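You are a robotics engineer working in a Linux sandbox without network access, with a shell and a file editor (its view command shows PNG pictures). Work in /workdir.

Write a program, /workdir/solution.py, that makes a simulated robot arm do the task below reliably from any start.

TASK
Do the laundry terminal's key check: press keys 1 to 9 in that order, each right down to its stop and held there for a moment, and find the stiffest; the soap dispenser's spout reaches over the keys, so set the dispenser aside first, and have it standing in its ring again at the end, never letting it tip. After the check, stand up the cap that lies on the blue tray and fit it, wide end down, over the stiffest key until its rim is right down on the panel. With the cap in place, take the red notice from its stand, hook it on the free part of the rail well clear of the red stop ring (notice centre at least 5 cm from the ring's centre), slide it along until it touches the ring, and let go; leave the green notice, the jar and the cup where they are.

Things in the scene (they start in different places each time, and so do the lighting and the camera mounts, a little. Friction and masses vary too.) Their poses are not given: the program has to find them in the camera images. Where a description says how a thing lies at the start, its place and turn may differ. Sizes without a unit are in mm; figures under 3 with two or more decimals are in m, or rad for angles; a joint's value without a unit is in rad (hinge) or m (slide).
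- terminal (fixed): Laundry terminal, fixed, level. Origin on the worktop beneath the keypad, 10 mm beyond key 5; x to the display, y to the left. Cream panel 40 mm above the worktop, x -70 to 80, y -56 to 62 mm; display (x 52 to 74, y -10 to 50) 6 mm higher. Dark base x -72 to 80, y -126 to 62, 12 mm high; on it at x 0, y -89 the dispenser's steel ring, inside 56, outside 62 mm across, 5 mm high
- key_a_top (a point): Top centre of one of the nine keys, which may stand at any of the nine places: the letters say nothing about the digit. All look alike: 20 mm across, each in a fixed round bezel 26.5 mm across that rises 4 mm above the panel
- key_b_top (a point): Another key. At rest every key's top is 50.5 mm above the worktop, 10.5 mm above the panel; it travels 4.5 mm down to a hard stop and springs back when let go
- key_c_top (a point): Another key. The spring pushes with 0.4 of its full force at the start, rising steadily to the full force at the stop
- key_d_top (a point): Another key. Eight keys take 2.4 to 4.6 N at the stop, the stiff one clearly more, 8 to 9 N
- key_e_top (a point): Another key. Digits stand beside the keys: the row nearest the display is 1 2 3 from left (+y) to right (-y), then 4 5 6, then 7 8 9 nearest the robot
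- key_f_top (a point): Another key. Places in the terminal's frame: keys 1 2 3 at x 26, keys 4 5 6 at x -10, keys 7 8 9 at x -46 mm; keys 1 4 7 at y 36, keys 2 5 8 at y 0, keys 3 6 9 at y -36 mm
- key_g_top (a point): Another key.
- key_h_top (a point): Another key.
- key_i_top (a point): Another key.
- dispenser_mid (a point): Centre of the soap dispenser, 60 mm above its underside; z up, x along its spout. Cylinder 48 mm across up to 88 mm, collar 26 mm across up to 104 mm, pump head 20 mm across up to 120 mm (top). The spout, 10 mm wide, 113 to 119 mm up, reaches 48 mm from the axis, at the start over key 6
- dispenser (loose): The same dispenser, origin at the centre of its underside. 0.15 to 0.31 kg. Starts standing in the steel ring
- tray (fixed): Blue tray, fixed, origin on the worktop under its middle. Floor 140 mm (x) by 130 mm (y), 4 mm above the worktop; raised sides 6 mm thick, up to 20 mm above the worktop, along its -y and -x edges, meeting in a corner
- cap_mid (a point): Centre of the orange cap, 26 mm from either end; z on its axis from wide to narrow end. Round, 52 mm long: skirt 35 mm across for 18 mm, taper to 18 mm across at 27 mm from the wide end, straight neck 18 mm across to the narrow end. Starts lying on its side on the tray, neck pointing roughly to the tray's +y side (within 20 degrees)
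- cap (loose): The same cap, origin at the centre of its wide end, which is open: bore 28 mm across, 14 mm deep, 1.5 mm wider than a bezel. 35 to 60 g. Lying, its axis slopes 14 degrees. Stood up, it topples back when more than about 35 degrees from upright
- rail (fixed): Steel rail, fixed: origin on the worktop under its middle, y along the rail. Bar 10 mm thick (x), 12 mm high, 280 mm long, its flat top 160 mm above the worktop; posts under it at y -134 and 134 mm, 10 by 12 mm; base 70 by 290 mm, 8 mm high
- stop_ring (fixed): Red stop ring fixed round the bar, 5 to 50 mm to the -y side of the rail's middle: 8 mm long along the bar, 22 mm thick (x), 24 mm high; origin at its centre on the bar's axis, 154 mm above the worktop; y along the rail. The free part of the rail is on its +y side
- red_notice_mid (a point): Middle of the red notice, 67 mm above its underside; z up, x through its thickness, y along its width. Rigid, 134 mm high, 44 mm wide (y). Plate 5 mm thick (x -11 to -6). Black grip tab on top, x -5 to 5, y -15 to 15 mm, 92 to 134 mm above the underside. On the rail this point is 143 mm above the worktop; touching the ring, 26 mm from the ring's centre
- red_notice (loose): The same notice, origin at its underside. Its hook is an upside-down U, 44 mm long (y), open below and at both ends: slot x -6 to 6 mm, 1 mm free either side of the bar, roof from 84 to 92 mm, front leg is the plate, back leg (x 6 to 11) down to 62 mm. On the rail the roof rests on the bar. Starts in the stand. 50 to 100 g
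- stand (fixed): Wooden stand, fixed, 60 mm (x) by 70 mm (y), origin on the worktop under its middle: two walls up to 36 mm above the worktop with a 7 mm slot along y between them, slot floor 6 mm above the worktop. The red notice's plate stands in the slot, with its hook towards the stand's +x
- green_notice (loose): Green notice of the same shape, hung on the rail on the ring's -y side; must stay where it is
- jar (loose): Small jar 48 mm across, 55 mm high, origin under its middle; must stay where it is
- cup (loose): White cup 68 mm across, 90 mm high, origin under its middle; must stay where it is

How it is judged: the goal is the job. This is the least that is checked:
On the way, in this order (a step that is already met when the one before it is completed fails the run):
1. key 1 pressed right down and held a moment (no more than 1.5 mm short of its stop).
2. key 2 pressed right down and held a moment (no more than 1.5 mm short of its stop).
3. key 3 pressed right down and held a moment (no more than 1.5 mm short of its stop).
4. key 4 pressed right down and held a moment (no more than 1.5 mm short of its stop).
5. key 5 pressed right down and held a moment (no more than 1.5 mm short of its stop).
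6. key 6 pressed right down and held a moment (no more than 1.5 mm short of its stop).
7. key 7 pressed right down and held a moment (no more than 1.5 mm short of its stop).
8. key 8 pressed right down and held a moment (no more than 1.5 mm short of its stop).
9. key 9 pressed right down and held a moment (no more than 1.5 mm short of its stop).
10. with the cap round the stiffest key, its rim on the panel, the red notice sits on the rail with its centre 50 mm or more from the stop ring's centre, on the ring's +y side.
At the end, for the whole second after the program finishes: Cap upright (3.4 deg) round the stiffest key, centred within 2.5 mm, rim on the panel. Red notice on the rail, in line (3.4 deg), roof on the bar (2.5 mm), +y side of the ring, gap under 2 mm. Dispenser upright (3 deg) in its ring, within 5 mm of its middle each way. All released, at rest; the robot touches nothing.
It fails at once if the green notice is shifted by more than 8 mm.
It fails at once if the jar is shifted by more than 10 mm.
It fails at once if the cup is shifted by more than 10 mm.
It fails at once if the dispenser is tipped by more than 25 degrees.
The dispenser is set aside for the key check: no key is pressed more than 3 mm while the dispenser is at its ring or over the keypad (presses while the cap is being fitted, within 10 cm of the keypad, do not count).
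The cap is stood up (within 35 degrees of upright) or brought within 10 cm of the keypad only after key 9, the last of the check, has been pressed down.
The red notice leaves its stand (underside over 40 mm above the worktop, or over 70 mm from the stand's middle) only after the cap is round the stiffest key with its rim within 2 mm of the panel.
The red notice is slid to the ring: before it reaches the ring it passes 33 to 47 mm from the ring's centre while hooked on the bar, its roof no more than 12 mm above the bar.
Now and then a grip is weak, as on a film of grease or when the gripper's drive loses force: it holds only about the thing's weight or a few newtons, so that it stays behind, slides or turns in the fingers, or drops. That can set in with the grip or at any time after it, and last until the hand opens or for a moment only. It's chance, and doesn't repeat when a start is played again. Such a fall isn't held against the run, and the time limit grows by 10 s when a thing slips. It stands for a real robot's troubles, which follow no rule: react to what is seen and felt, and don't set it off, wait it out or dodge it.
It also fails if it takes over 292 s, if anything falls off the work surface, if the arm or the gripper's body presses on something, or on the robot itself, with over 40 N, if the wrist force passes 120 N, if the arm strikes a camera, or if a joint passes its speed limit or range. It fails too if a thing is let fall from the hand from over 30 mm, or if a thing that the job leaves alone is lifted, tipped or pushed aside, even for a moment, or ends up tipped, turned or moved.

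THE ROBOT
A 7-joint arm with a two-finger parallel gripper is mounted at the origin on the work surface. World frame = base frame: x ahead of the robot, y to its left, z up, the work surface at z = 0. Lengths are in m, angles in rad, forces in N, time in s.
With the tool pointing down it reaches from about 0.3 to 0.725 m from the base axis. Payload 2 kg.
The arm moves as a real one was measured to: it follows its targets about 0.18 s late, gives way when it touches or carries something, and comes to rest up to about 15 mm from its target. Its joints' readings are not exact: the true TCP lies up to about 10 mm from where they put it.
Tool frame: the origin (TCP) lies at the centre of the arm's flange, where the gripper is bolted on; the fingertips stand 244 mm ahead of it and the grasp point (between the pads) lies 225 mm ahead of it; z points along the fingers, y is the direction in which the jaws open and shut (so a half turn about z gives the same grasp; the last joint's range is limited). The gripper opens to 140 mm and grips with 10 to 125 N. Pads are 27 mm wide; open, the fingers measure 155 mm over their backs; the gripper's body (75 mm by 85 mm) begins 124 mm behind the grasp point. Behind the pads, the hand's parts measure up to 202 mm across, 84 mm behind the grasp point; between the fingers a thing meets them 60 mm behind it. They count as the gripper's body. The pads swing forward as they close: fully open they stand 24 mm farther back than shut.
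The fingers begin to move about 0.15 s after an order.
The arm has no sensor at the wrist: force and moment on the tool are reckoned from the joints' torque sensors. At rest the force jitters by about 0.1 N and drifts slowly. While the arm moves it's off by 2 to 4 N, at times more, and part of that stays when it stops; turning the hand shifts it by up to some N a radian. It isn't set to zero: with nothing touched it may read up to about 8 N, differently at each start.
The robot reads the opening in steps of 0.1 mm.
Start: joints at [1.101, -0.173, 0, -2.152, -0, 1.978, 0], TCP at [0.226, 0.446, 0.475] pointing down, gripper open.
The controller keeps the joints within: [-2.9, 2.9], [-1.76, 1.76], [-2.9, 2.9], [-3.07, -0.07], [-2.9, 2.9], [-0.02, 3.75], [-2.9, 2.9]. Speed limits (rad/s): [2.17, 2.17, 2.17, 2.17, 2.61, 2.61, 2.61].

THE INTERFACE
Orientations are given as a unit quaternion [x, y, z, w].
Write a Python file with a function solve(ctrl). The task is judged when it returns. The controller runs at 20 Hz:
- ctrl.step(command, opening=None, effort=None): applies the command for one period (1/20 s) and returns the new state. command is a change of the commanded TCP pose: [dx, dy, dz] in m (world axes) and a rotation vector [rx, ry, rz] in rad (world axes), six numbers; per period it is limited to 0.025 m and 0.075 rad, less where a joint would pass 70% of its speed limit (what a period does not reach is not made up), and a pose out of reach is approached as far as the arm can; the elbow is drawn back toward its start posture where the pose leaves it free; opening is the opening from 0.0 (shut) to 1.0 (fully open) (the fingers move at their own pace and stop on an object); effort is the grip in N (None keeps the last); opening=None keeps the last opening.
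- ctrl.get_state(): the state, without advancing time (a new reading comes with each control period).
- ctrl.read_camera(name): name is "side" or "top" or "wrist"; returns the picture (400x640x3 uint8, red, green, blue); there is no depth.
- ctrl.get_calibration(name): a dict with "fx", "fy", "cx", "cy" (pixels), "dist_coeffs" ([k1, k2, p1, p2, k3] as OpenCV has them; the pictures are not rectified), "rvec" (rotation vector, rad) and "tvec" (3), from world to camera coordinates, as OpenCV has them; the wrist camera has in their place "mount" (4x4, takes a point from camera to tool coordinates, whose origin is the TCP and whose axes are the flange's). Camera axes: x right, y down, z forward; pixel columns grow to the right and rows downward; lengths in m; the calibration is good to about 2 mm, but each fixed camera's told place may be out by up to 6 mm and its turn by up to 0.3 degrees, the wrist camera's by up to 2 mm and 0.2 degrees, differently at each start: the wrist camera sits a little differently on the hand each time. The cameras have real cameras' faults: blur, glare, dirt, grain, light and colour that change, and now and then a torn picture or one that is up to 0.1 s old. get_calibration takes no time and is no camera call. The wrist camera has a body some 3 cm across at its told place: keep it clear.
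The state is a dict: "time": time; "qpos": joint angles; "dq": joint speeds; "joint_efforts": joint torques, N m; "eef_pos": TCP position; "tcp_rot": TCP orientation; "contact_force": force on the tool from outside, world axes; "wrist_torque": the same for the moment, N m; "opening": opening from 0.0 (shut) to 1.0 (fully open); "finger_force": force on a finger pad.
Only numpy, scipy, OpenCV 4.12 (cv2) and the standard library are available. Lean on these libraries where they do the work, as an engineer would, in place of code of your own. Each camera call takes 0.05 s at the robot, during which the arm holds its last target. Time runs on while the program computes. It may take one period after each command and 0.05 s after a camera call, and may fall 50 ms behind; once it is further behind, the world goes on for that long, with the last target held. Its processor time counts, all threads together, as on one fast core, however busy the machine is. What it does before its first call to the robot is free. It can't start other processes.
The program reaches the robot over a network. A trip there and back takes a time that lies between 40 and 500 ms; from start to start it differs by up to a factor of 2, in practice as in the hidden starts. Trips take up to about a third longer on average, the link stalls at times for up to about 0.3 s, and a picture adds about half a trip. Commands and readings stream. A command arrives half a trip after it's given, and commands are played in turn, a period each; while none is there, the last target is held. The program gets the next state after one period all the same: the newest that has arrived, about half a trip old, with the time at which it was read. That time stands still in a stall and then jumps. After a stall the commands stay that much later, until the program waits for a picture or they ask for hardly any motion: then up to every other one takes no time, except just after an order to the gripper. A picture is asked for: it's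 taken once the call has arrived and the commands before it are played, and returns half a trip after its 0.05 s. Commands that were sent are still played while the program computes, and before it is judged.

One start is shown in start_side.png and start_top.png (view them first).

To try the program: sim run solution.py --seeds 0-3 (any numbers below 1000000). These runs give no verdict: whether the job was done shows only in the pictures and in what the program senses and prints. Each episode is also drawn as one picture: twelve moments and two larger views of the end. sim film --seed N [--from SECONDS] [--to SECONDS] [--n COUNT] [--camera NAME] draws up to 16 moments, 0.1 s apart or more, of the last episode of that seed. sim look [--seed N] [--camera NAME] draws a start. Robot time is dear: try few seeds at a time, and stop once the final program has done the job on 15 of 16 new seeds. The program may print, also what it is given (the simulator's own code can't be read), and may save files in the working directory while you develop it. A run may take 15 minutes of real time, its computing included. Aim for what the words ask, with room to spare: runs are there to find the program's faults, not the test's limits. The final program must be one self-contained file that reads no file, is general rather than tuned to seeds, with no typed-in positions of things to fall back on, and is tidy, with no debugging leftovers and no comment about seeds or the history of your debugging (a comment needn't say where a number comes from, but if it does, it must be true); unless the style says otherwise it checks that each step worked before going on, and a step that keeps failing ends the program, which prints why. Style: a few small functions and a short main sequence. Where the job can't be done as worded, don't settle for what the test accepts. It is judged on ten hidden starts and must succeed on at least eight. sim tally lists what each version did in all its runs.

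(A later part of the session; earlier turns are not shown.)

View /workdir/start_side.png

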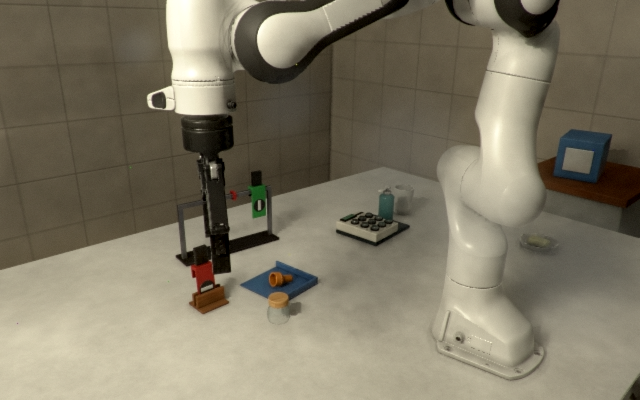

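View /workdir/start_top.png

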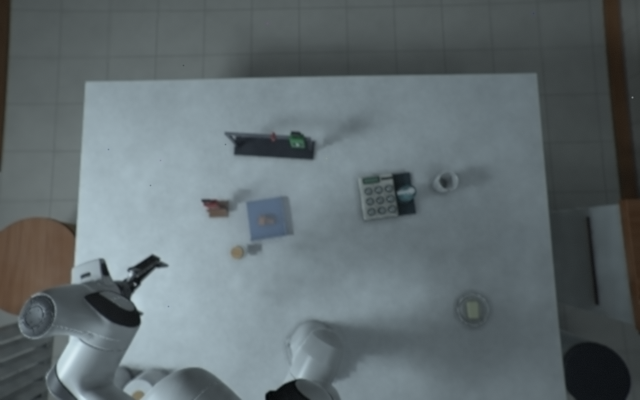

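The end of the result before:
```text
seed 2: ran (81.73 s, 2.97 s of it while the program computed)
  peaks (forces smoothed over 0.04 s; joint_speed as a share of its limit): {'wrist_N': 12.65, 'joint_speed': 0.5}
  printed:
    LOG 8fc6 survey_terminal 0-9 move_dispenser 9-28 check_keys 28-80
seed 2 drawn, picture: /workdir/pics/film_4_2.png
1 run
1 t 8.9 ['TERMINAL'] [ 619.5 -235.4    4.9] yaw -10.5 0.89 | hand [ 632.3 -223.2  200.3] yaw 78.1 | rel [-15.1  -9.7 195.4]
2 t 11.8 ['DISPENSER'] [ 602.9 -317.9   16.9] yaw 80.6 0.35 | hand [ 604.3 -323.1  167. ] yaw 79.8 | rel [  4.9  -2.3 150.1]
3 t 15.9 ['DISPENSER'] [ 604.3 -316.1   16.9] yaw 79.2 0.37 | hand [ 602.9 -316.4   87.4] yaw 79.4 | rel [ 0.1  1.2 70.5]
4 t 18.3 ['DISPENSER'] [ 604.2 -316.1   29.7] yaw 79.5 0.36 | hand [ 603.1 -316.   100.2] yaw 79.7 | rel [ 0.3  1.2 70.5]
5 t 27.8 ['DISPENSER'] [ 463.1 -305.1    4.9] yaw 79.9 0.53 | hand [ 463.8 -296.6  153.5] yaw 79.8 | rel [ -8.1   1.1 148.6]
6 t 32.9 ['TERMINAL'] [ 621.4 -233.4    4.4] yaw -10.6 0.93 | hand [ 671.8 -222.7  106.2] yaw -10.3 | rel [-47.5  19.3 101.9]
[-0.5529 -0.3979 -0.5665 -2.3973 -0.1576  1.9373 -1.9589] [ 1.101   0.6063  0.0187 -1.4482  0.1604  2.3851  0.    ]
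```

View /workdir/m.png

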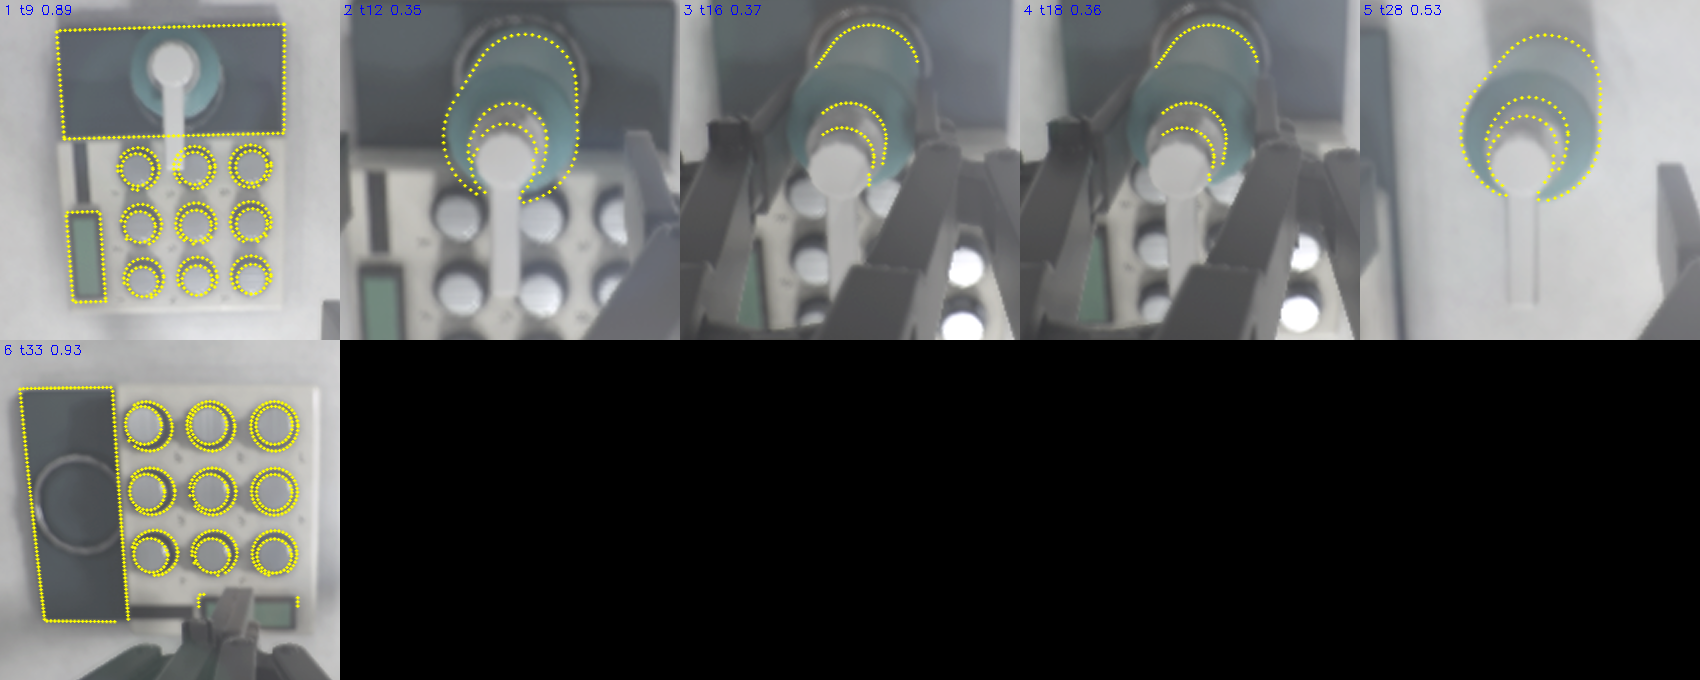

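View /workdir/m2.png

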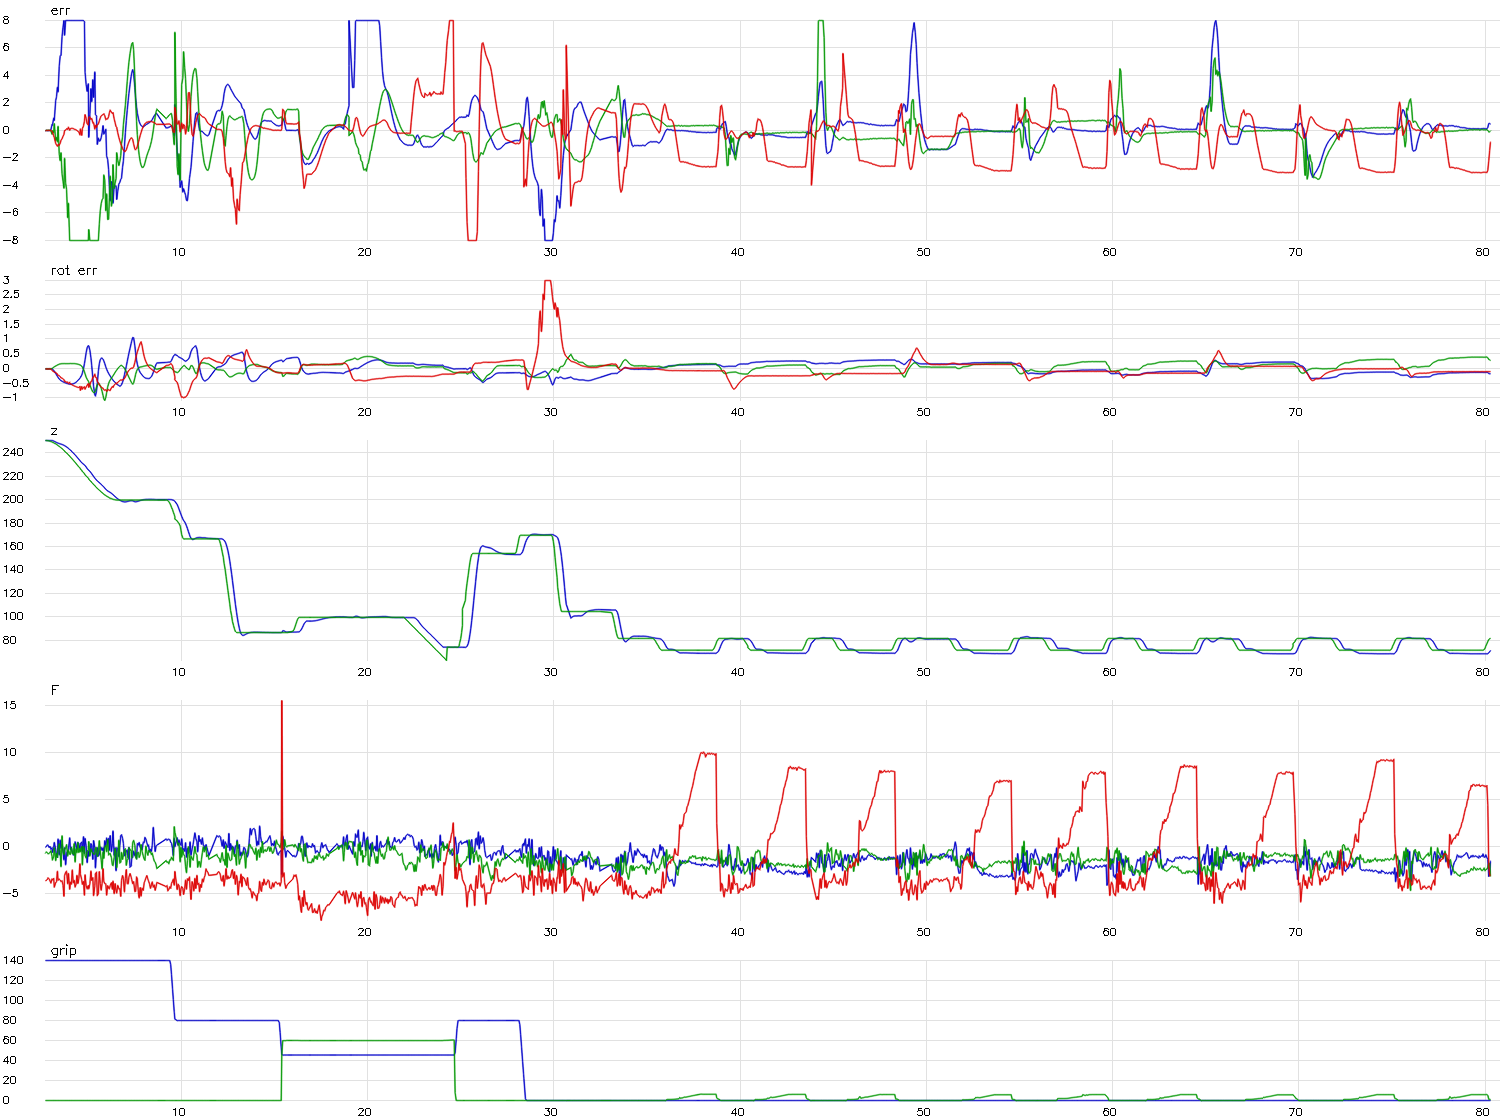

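```bash
cd /workdir; cat > dev/k1.py <<'E'
from lib import *
L=pickle.load(open('data/8fc6.pkl','rb'))
R=[np.array(m[3]) for m in L['marks'] if m[0]=='press_key']
o=[plot([((r[-1,0]-r[1:,0])*1e3,r[1:,1]) for r in R],'F meas',h=400,dots=True),plot([((r[-1,0]-r[1:,0])*1e3,r[1:,2]) for r in R],'F cmd',h=400,dots=True)]
print([round(r[-1,0]*1e3-19-46,2) for r in R])
for n in (2,3,5):
    v=View(*L['views'][n]);p=v.picture;o.append(L['views'][n][0][...,::-1]);o.append(cv2.cvtColor(np.clip((1.5*p[...,1]-.5*p[...,2]-p[...,0])*4+50,0,255).astype(np.uint8),8))
grid(o)
E
python3 dev/k1.py
```

View /workdir/m.png

```text
[np.float64(4.22), np.float64(4.2), np.float64(4.27), np.float64(3.92), np.float64(4.12), np.float64(4.05), np.float64(3.8), np.float64(3.85), np.float64(3.82)]
```

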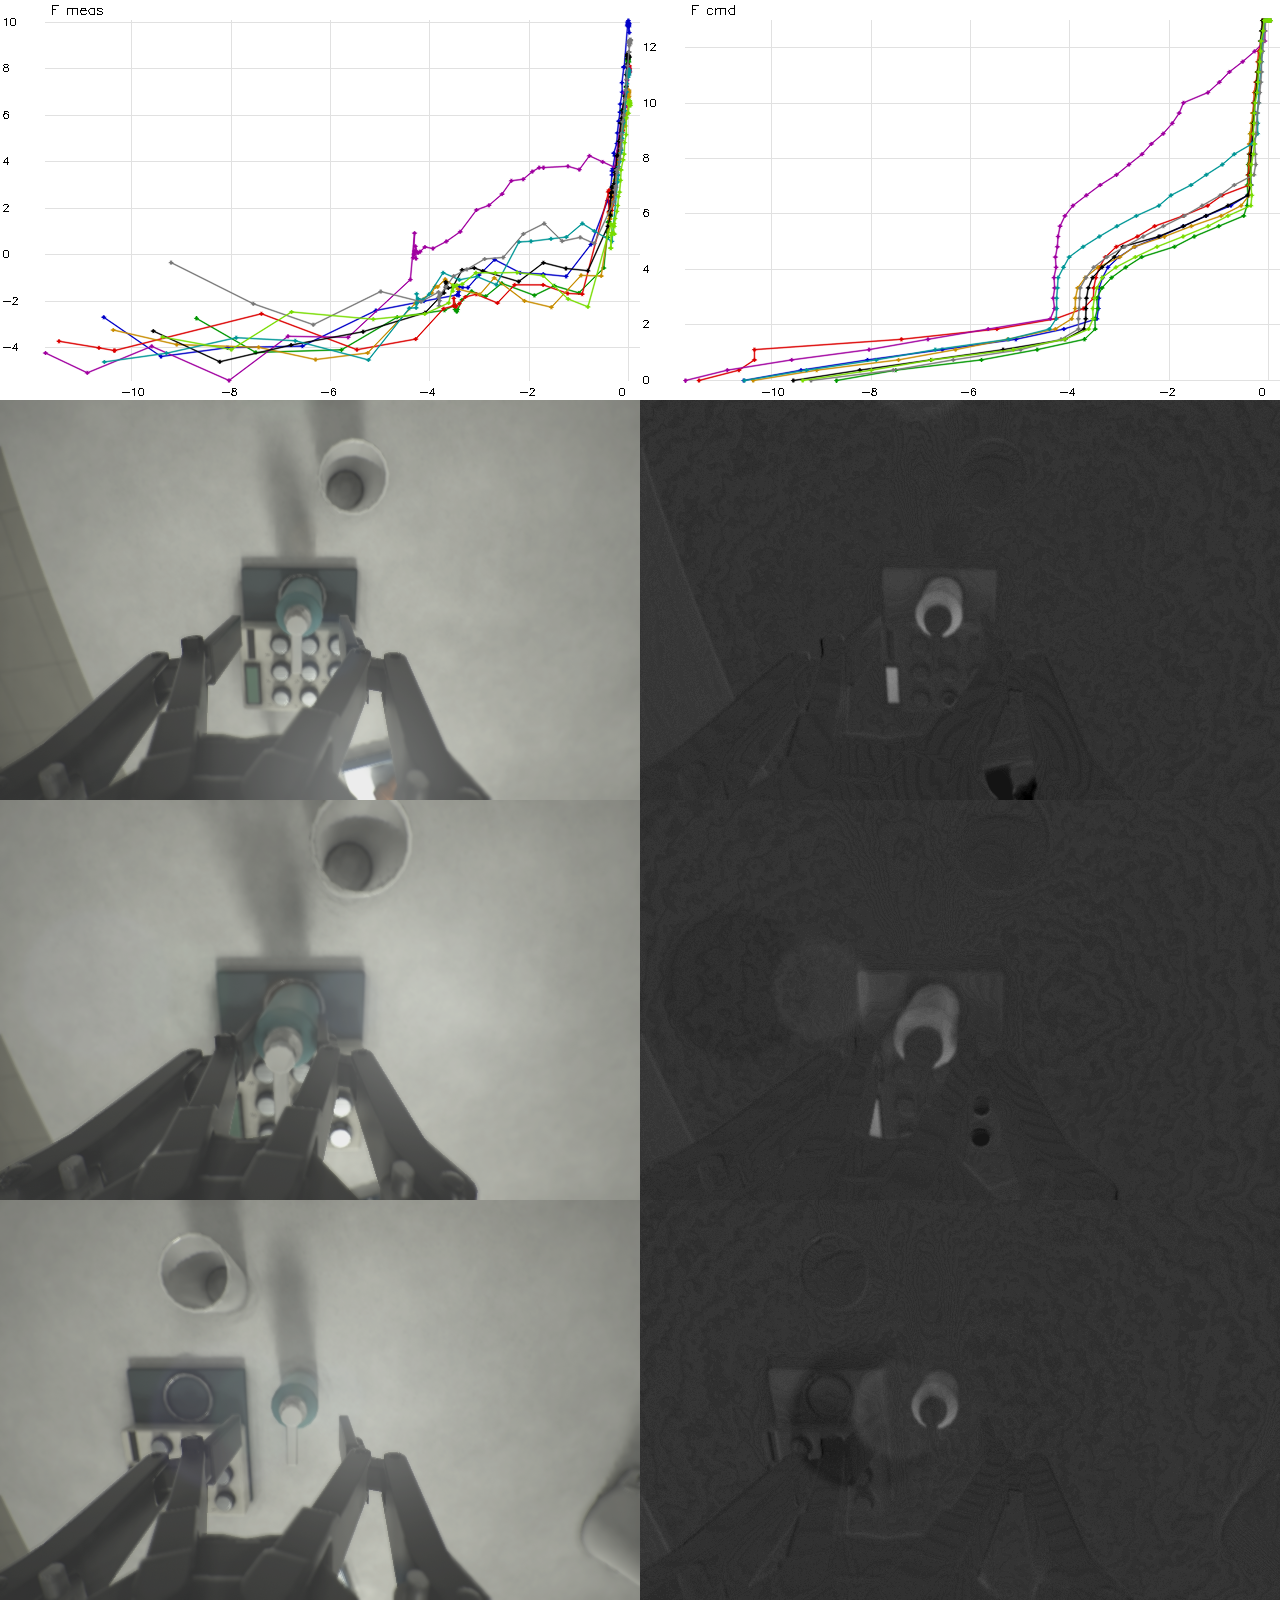

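```bash
cd /workdir; python3 - <<'E'
def sub(f,*pairs):
    s=open(f).read()
    for a,b in zip(pairs[::2],pairs[1::2]):
        assert a in s,(f,a); s=s.replace(a,b)
    open(f,'w').write(s)
sub('src/b_arm.py',"max(1.5 * distance / speed, 1.2 * angle, 2.2 * distance ** .5, angle ** .5, DT)","max(1.6 * distance / speed, 1.25 * angle, 3.2 * distance ** .5, 1.2 * angle ** .5, DT)",
"1.3 * DT","1.1 * DT","3 * DT * error","2.2 * DT * error",
'''        self.tick(soft=(X, Y, Z), opening=width / FULL_OPENING, effort=effort)
''','''        for between in np.linspace(self.width, width, int(abs(width - self.width) / (5 * MM)) + 2)[1:]:
            self.tick(soft=(X, Y, Z), opening=between / FULL_OPENING, effort=effort)
''',"count > 12","count > 7")
sub('src/c_models.py',"(88, 104), STEEL","(88, 104), WHITE")
sub('src/d_vision.py',"class View:",'''def tealness(rgb):
    return np.float32(rgb) @ np.float32([[-3], [4], [-1]])


def redness(rgb):
    return np.maximum(np.float32(rgb) @ np.float32([[2], [-3], [1]]), 0)


class View:''')
sub('src/g_disp.py','guesses, reach, least=.3)','guesses, reach, (0, 1), tealness)',"fit(DISPENSER, site.dispenser)","fit(DISPENSER, site.dispenser, (0, 1), tealness)","DISPENSER, in_hand)","DISPENSER, in_hand, tealness)")
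E
cat > dev/ed.py <<'E'
def sub(f,*pairs):
    s=open(f).read()
    for a,b in zip(pairs[::2],pairs[1::2]):
        assert a in s,(f,a); s=s.replace(a,b)
    open(f,'w').write(s)
E
cat > src/h_keys.py <<'E'
# ---------------------------------------------------------------- key check

PRESS_FORCE = 15


def on_terminal(site, spot, height):
    """The point at this height above a spot (mm) of the terminal."""
    return apply(site.terminal, np.r_[np.array(spot) * MM, height])


def press_key(arm, site, key):
    """Press a key to its stop and hold it: the force it took late in its travel, and the stop's height."""
    on_key = pointing_down(on_terminal(site, KEYS[key], KEY_TOP + FINGERTIP), yaw_of(site.terminal))
    above = shift(9 * MM * Z) @ on_key
    arm.tick(opening=0, effort=40)
    arm.move(above)
    arm.settle(2 * MM)
    arm.move(shift(-2 * MM * Z) @ on_key, speed=.03, soft=(Z,))
    record = []
    for force in np.r_[np.linspace(0, PRESS_FORCE, 38), np.full(18, PRESS_FORCE)]:
        arm.push = -force * Z
        arm.tick(soft=(X, Y, Z))
        record.append((arm.pose[2, 3], (force + arm.state["contact_force"][2]) / 2))
    arm.push = np.zeros(3)
    arm.move(above, speed=.05, soft=(X, Y, Z))
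    heights, forces = np.transpose(record)
    left = np.minimum.accumulate(heights - heights[-1])
    if left[-16] > .4 * MM or abs(on_key[2, 3] - KEY_TRAVEL - heights[-1]) > 5 * MM:
        raise StepFailed(f"key {key + 1} did not come down on its stop")
    return np.interp(np.linspace(1, 2.4, 8) * MM, left[::-1], forces[::-1]).mean(), heights[-1] - FINGERTIP


def check_keys(arm, site):
    """Press the keys in order and return the index of the stiffest."""
    arm.tick(opening=0, effort=40)
    travel(arm, pointing_down(on_terminal(site, (50, 20), .1), yaw_of(site.terminal)), .17)
    site.terminal = locate(arm, "terminal", TERMINAL, [site.terminal], .01, (0, 1, 2, 5), least=.55)
    totals = np.zeros(len(KEYS))
    for _ in range(2):
        forces, stops = np.transpose([attempt(press_key, arm, site, key) for key in range(len(KEYS))])
        totals += forces
        print("key forces, relative to the softest (N):", np.round(forces - forces.min(), 1))
        if np.ptp(np.sort(totals)[-2:]) > 1 and np.max(stops - np.median(stops)) < 1.2 * MM:
            site.touch_offset = np.median(stops) - (site.terminal[2, 3] + KEY_TOP - KEY_TRAVEL)
            return int(np.argmax(totals))
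    raise StepFailed("the key check gave no clear result")


E
cat > src/i_cap.py <<'E'
# ---------------------------------------------------------------- cap

PICK_TILT = np.radians(58)
PUT_TILT = np.pi / 2 + CAP_SLOPE - PICK_TILT
BARE_PANEL = (61, -33)      # room for the cap between the keys and the display


def tilted(point, heading, tilt, flipped=False):
    """The hand at a point, its wrist leaning over toward `heading`, the camera on top unless flipped."""
    return pointing_down(point, heading) @ turn(-tilt * Y) @ turn(flipped * np.pi * Z)


def heading_of(pose):
    return np.arctan2(pose[1, 2], pose[0, 2])


def turning_place(site, start):
    """A spot and heading with room for the leaning hand, where the wrist can make its half turn."""
    options = [(site.ground(apply(turn(bearing * Z), radius * X)), bearing + side)
               for radius in (.36, .4, .44) for bearing in angles(-60, 60, 6)
               for side in np.radians([-100, -85, 85, 100])]
    room = np.min([site.clearances([tilted(spot + .02 * Z, heading, tilt, flipped) for spot, heading in options])
                   for tilt, flipped in ((0, False), (.5, False), (PICK_TILT, False), (PUT_TILT, True))], axis=0)
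    detour = [np.linalg.norm(spot - place(start)) + np.linalg.norm(spot - place(site.terminal))
              + .1 * abs(wrist_turn(pointing_down(spot, heading)) - wrist_turn(start)) for spot, heading in options]
    best = np.argmax(np.minimum(room, .045) - .02 * np.array(detour))
    if room[best] < 0:
        raise StepFailed("there is no room to turn anything over")
    return options[best]


def grip_from_above(site, point, heading):
    """The hand across a lying thing, leaning a little if that keeps it clear of the neighbours."""
    grips = [pointing_down(point, yaw) @ turn(lean * X)
             for yaw in (heading, heading + np.pi) for lean in (0, -.2, .2)]
    merit = np.minimum(site.clearances([shift(.04 * Z) @ grip for grip in grips]), .015) - np.array([0, 3, 3, 1, 4, 4]) * MM
    return grips[np.argmax(merit - [abs(wrist_turn(grip)) > 2.4 for grip in grips])]


def cap_grip(site):
    if site.cap[2, 2] > .9:
        return pointing_down(place(site.cap) + 23 * MM * Z, yaw_of(site.terminal))
    over_skirt = np.r_[apply(site.cap, -14 * MM * Z)[:2], site.cap[2, 3] + 12 * MM]
    return grip_from_above(site, over_skirt, heading_of(site.cap))


def find_cap(arm, site):
    """Look for the cap where it was last, from above the place where it would be grasped."""
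    arm.tick(opening=60 * MM / FULL_OPENING)
    travel(arm, shift(65 * MM * Z) @ cap_grip(site))
    site.cap = locate(arm, "cap", CAP, resting_caps(site.ground(place(site.cap))), .05, tint=orangeness, least=.5)


def pick_cap(arm, site, width):
    """Grasp the cap from above and lift it a little; returns its pose in the hand."""
    grip = cap_grip(site)
    travel(arm, at_height(grip, arm.goal[2, 3] - 15 * MM))
    arm.move(grip, speed=.07)
    arm.settle(1.5 * MM)
    arm.grasp("cap", width, 40)
    in_hand = np.linalg.inv(arm.pose) @ look(arm).fit(CAP, site.cap, tint=orangeness)[0]
    rise(arm, 20 * MM)
    arm.wait(.3)
    check_held(arm, "cap", CAP, in_hand, orangeness)
    return in_hand


def lay_cap_out(arm, site):
    """Lay the cap where the leaning hand can get at its neck."""
    in_hand = pick_cap(arm, site, 35 * MM)
    spot, heading = turning_place(site, arm.goal)
    held = arm.goal @ in_hand
    site.cap = nudged(held, np.r_[spot + 15 * MM * Z - place(held), 0, 0, heading - heading_of(held)])
    travel(arm, shift(12 * MM * Z) @ site.cap @ np.linalg.inv(in_hand))
    set_down(arm, "cap", 20 * MM)
    arm.fingers(55 * MM)
    rise(arm, 50 * MM)


def half_turn(arm, point, heading):
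    """Spin the leaning hand about its own axis, which swings a thing from lying to upright."""
    side = np.sign(wrist_turn(arm.goal))
    halfway = tilted(point, heading, (PICK_TILT + PUT_TILT) / 2) @ turn(side * np.pi / 2 * Z)
    arm.move(tilted(point, heading, PICK_TILT), halfway, tilted(point, heading, PUT_TILT, flipped=True))


def stand_cap_up(arm, site):
    def neck_grip(height):
        heading = heading_of(site.cap)
        tips = np.r_[apply(site.cap, 12 * MM * Z)[:2], site.cap[2, 3] - 2 * MM + height]
        return tilted(tips, heading, PICK_TILT) @ shift(-FINGERTIP * Z)

    travel(arm, neck_grip(35 * MM), .07)
    site.cap = locate(arm, "cap", CAP, [site.cap], .025, tint=orangeness)
    arm.move(neck_grip(10 * MM))
    set_down(arm, "hand", 22 * MM)
    rise(arm, 3.5 * MM)
    arm.settle()
    arm.grasp("cap", 18 * MM, 60)
    heading, ground = heading_of(site.cap), site.ground(place(site.cap))
    in_hand = np.linalg.inv(neck_grip(0)) @ site.cap
    half_turn(arm, place(arm.goal) + 50 * MM * Z, heading)
    site.cap = standing_cap(np.r_[place(arm.goal @ in_hand)[:2], ground[2]])
    set_down(arm, "cap", 45 * MM)
    arm.fingers(60 * MM)
    arm.move(shift(45 * MM * Z) @ arm.goal @ shift(-20 * MM * Z))


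def sight_key(arm, site, key, in_hand, free=(0, 1)):
    """Look at the terminal past the held cap; returns the picture."""
    view = look(arm)
    fingers = view.fingers
    view.fingers = fingers + posed(CAP, arm.pose @ in_hand)
    terminal, share = view.fit(TERMINAL, site.terminal, free)
    view.fingers = fingers
    if share > .4:
        site.terminal = terminal
    return view


def fit_cap(arm, site, key):
    in_hand = pick_cap(arm, site, 18 * MM)

    def holding_over(spot, rim_height):
        cap = on_terminal(site, spot, PANEL_TOP + 26 * MM + rim_height)
        return pointing_down(cap, yaw) @ shift(-place(in_hand))

    # Rest the cap on the bare panel first, to learn just where its rim is in the hand.
    yaw = yaw_of(site.terminal)
    travel(arm, holding_over(BARE_PANEL, 20 * MM), .22)
    arm.settle(2 * MM)
    check_held(arm, "cap", CAP, in_hand, orangeness)
    sight_key(arm, site, key, in_hand, (0, 1, 2, 5))
    arm.move(holding_over(BARE_PANEL, 7 * MM))
    set_down(arm, "cap", 15 * MM)
    arm.wait(.3, (X, Y, Z))
    view = sight_key(arm, site, key, in_hand, (0, 1, 2, 5))
    on_panel = standing_cap(site.ground(place(arm.pose @ in_hand)))
    in_hand = np.linalg.inv(arm.pose) @ view.fit(CAP, on_panel, (0, 1), orangeness)[0]
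    arm.move(shift(20 * MM * Z) @ arm.goal, holding_over(KEYS[key], 20 * MM), speed=.15)

    for offset in np.vstack([[0, 0], circle(2)[::8], circle(3)[4::8]]):
        for rim_height, tolerance in ((None, 1.5 * MM), (7 * MM, .4 * MM)):
            if rim_height:
                arm.move(holding_over(KEYS[key] + offset, rim_height))
            arm.settle(tolerance)
            sight_key(arm, site, key, in_hand)
        arm.touch(-Z, 10 * MM, speed=.008)
        arm.wait(.3, (X, Y, Z))
        print("seat", (place(arm.pose @ in_hand) - on_terminal(site, KEYS[key], PANEL_TOP + 26 * MM)) / MM)
        if arm.pose[2, 3] < holding_over(KEYS[key], 1.5 * MM)[2, 3]:
            site.cap = arm.pose @ in_hand
            arm.fingers(45 * MM)
            rise(arm, 50 * MM)
            locate(arm, "cap", CAP, [site.cap], .005, (0, 1), orangeness)
            return
        rise(arm, 3 * MM)
    raise StepFailed("the cap does not go over the key's bezel")


def cap_key(arm, site, key):
    find_cap(arm, site)
    if site.cap[2, 2] < .9:
        lay_cap_out(arm, site)
        stand_cap_up(arm, site)
        find_cap(arm, site)
    if site.cap[2, 2] < .9:
        raise StepFailed("the cap did not stay upright")
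    fit_cap(arm, site, key)


E
cat > src/j_notice.py <<'E'
# ---------------------------------------------------------------- red notice

TAB_GRIP = pointing_down(118 * MM * Z, np.pi / 2)       # the hand, in the notice's frame
HANGING_HEIGHT = BAR_TOP - 84 * MM
HOOK_DISTANCE, RING_DISTANCE = 75 * MM, 26 * MM


def on_rail(site, from_ring, ahead=0, up=0):
    return site.ring @ shift([ahead, from_ring, HANGING_HEIGHT + up])


def survey_rail(arm, site):
    rail = at_height(site.rail, site.terminal[2, 3])
    travel(arm, pointing_down(apply(rail, [0, .05, .26]), yaw_of(rail) + np.pi / 2), .26)
    site.rail = locate(arm, "rail", RAIL[:2], [rail @ turn(angle * Z) for angle in angles(-6, 6, 3)], .04)
    site.ring = locate(arm, "stop ring", STOP_RING, [site.rail @ shift(-.028 * Y)], .04, (0, 1), redness)


def take_notice(arm, site):
    stand = at_height(site.stands[0], site.terminal[2, 3])
    arm.tick(opening=50 * MM / FULL_OPENING)
    travel(arm, shift(60 * MM * Z) @ stand @ NOTICE_IN_STAND @ TAB_GRIP)
    guesses = [stand @ turn(angle * Z) for angle in angles(-18, 18, 6)]
    stand = locate(arm, "stand", STAND + posed(NOTICE, NOTICE_IN_STAND), guesses, .04)
    notice = locate(arm, "red notice", NOTICE, [stand @ NOTICE_IN_STAND], .015)
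    arm.move(shift(45 * MM * Z) @ notice @ TAB_GRIP, notice @ TAB_GRIP, speed=.08)
    arm.settle()
    arm.grasp("red notice", 10 * MM, 60)
    in_hand = np.linalg.inv(arm.pose) @ look(arm).fit(NOTICE, notice, (0, 1), redness)[0]
    rise(arm, 18 * MM, .05)
    arm.wait(.3)
    check_held(arm, "red notice", NOTICE, in_hand, redness)
    return in_hand


def hook_notice(arm, site, in_hand):
    """Bring the plate up against the bar, with the hook's back leg above it, and lower it."""
    before_bar = on_rail(site, HOOK_DISTANCE, -12 * MM, 31 * MM) @ TAB_GRIP
    ahead = site.ring[:3, 0]
    lifted = at_height(arm.goal, before_bar[2, 3])
    in_front = shift(-ahead * max(0, ahead @ (place(lifted) - place(site.ring)) + .05)) @ lifted
    arm.move(lifted, in_front, shift(-.025 * ahead) @ before_bar, before_bar)
    arm.settle(2 * MM)
    check_held(arm, "red notice", NOTICE, in_hand, redness)
    if not arm.touch(ahead, 20 * MM, firmness=1.5):
        raise StepFailed("the red notice did not meet the bar")
    print("bar", place(np.linalg.inv(on_rail(site, 0)) @ arm.pose @ in_hand) / MM)
    arm.wait(.3, (ahead,))
    arm.touch(-Z, 40 * MM, speed=.02, soft=(ahead,))
    print("roof", place(np.linalg.inv(on_rail(site, 0)) @ arm.pose @ in_hand) / MM)
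    if abs((arm.pose @ in_hand)[2, 3] - on_rail(site, 0)[2, 3]) > 8 * MM:
        raise StepFailed("the hook did not come down over the bar")


def slide_notice(arm, site, in_hand):
    ahead, along = site.ring[:3, 0], site.ring[:3, 1]
    arm.wait(.5, (X, Y, Z))
    arm.move(shift(2 * MM * Z) @ arm.goal, soft=(ahead,))
    arm.wait(.4, (ahead,))
    arm.touch(-along, HOOK_DISTANCE, speed=.018, soft=(ahead,), firmness=3)
    print("ring", place(np.linalg.inv(on_rail(site, 0)) @ arm.pose @ in_hand) / MM)
    arm.push = -1.5 * along - 2 * Z
    arm.move(shift(-2 * MM * Z) @ arm.goal, soft=(X, Y, Z))
    arm.wait(.5, (X, Y, Z))
    arm.push = np.zeros(3)
    arm.wait(.3, (X, Y, Z))
    look(arm).fit(NOTICE, arm.pose @ in_hand)
    arm.fingers(50 * MM)
    look(arm).fit(NOTICE, arm.pose @ in_hand)
    rise(arm, 60 * MM, .1)
    notice = locate(arm, "red notice", NOTICE, [on_rail(site, RING_DISTANCE)], .01)
    print("end", place(np.linalg.inv(on_rail(site, 0)) @ notice) / MM)


def hang_notice(arm, site):
    in_hand = take_notice(arm, site)
    hook_notice(arm, site, in_hand)
    slide_notice(arm, site, in_hand)


E
cat > src/k_main.py <<'E'
# ---------------------------------------------------------------- the job

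def solve(ctrl):
    cv2.setNumThreads(1)
    arm = Arm(ctrl)
    try:
        site = Site(look(arm, "top"))
        attempt(survey_terminal, arm, site)
        ring = place(site.dispenser)
        attempt(move_dispenser, arm, site, parking_place(site), 25 * MM)
        stiffest = check_keys(arm, site)
        print(f"key {stiffest + 1} is the stiffest")
        attempt(cap_key, arm, site, stiffest)
        attempt(move_dispenser, arm, site, ring, 4.5 * MM)
        attempt(survey_rail, arm, site)
        attempt(hang_notice, arm, site)
        print("done")
    except StepFailed as trouble:
        print(f"giving up: {trouble}")
E
cat > dev/go.sh <<'E'
cd /workdir; cat src/*.py > solution.py; cat solution.py dev/hook.py $2 > dev/run.py; sim run dev/run.py --seeds $1 | tee out.txt
E
echo "TRIES=1" > dev/one.py
bash dev/go.sh 3 dev/one.py;  python3 dev/show.py $(grep -o 'LOG ....' out.txt | cut -c5-) 80 300
```

View /workdir/m.png

View /workdir/m2.png

```text
seed 3: ran (24.24 s, 3.12 s of it while the program computed)
  peaks (forces smoothed over 0.04 s; joint_speed as a share of its limit): {'wrist_N': 7.72, 'joint_speed': 0.32}
  printed:
    move_dispenser: the dispenser has slipped in the fingers
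    giving up: move_dispenser failed 1 times
    LOG 6cc3 survey_terminal 0-9 move_dispenser 9-20
seed 3 drawn, picture: /workdir/pics/film_5_3.png
1 run
Traceback (most recent call last):
  File "/workdir/dev/show.py", line 13, in <module>
    w=1500;grid([plot([(t,np.clip(E[:,j]*1e3,-8,8)) for j in range(3)],'err',w),plot([(t,np.clip(E[:,j]*57,-3,3)) for j in range(3,6)],'rot err',w,160),plot([(t,P[:,2]*1e3),(t,G[:,2]*1e3)],'z',w),plot([(t,F[:,j]) for j in range(3)],'F',w),plot([(t,[k[0]['opening']*140 for k in K]),(t,[k[0]['finger_force'] for k in K])],'grip',w,180)],1,'/workdir/m2.png')
                                  ~^^^^^
IndexError: too many indices for array: array is 1-dimensional, but 2 were indexed
```

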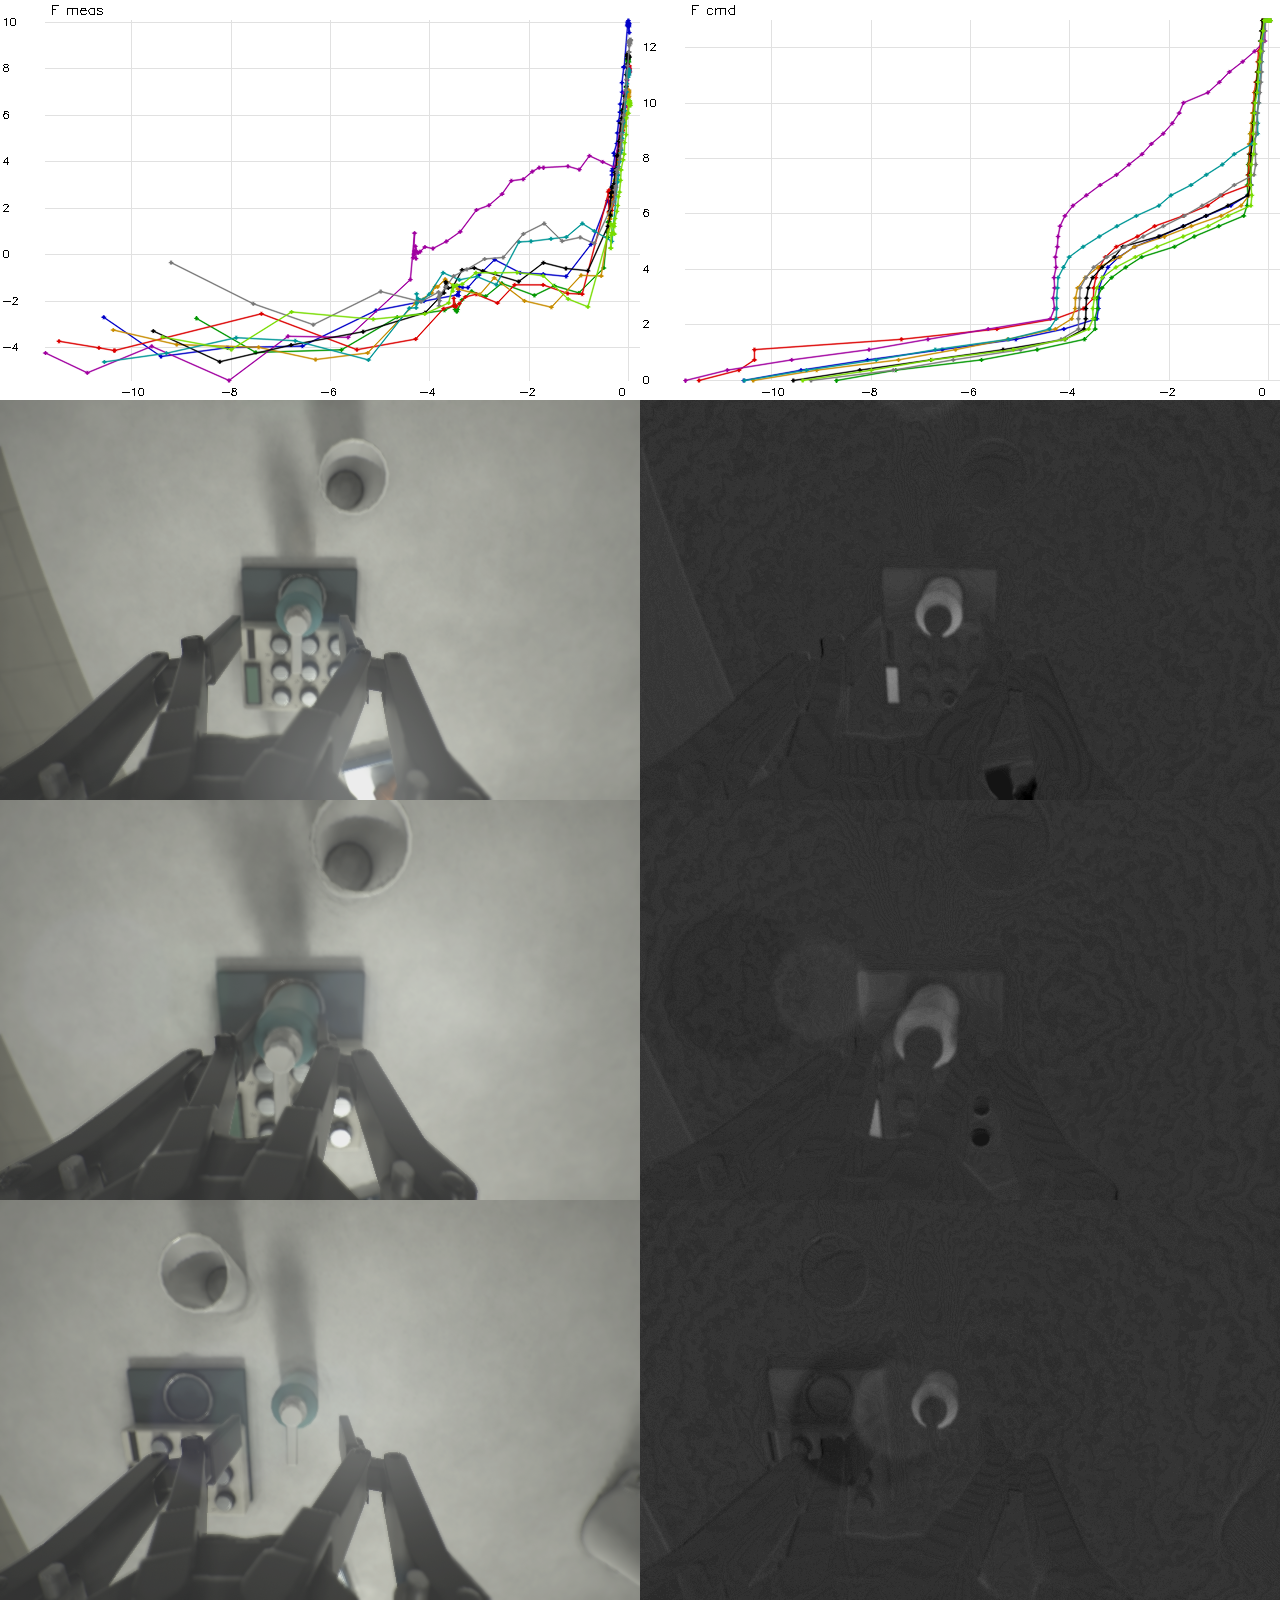

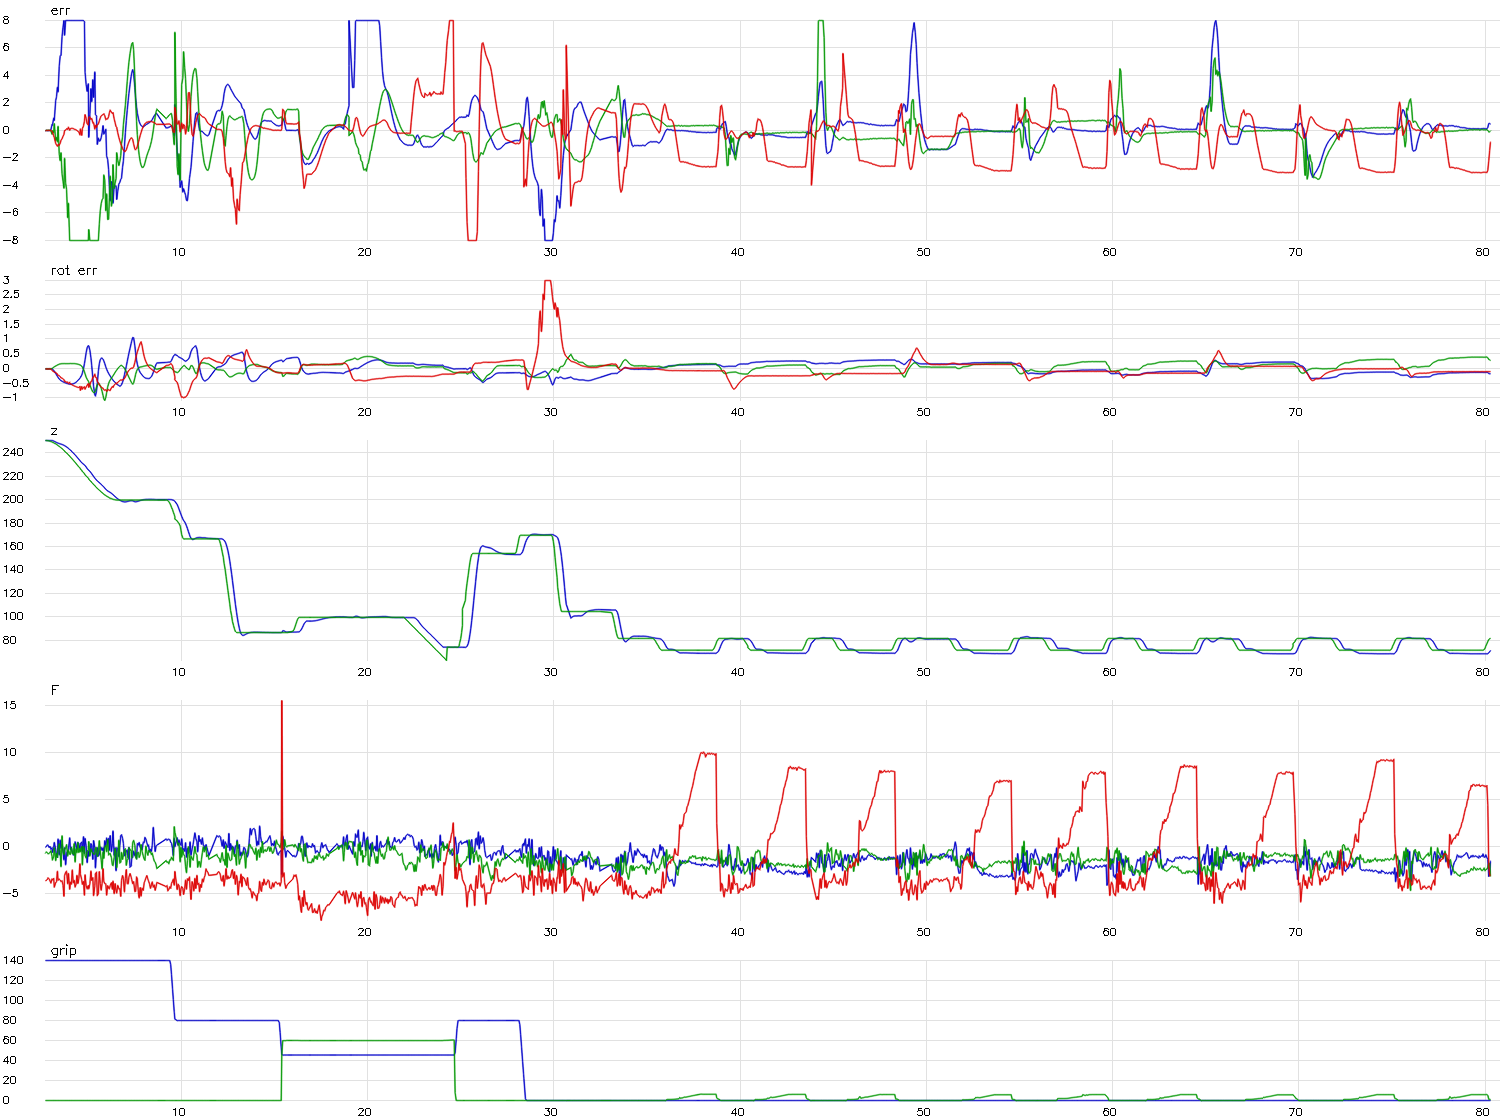

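```bash
cd /workdir; python3 dev/show.py 6cc3 9 30
```

View /workdir/m.png

View /workdir/m2.png

```text
1 t 9.2 ['TERMINAL'] [ 577.3 -240.1    5.7] yaw 1.8 0.88 | hand [ 586.9 -232.8  200.7] yaw 90.1 | rel [ -6.6  -9.5 195.1]
2 t 13.1 ['DISPENSER'] [ 579.4 -327.8   17.7] yaw 91.8 0.77 | hand [ 580.6 -330.1  167.7] yaw 91.8 | rel [  3.   -0.7 150. ]
3 t 17.9 ['DISPENSER'] [ 580.7 -326.6   17.7] yaw 91.8 0.63 | hand [ 579.3 -327.6   88.2] yaw 91.7 | rel [ 1.1  1.5 70.5]
4 t 19.9 ['DISPENSER'] [ 581.5 -320.8   30. ] yaw 91.8 0.50 | hand [ 579.4 -326.9  100.5] yaw 91.8 | rel [ 5.9  2.4 70.5]
[-0.5038  0.2621 -0.253  -1.7459  0.0093  2.0001 -2.1546] [-0.1479  0.48   -0.0119 -1.6226  0.0685  2.1943 -1.9927]
```

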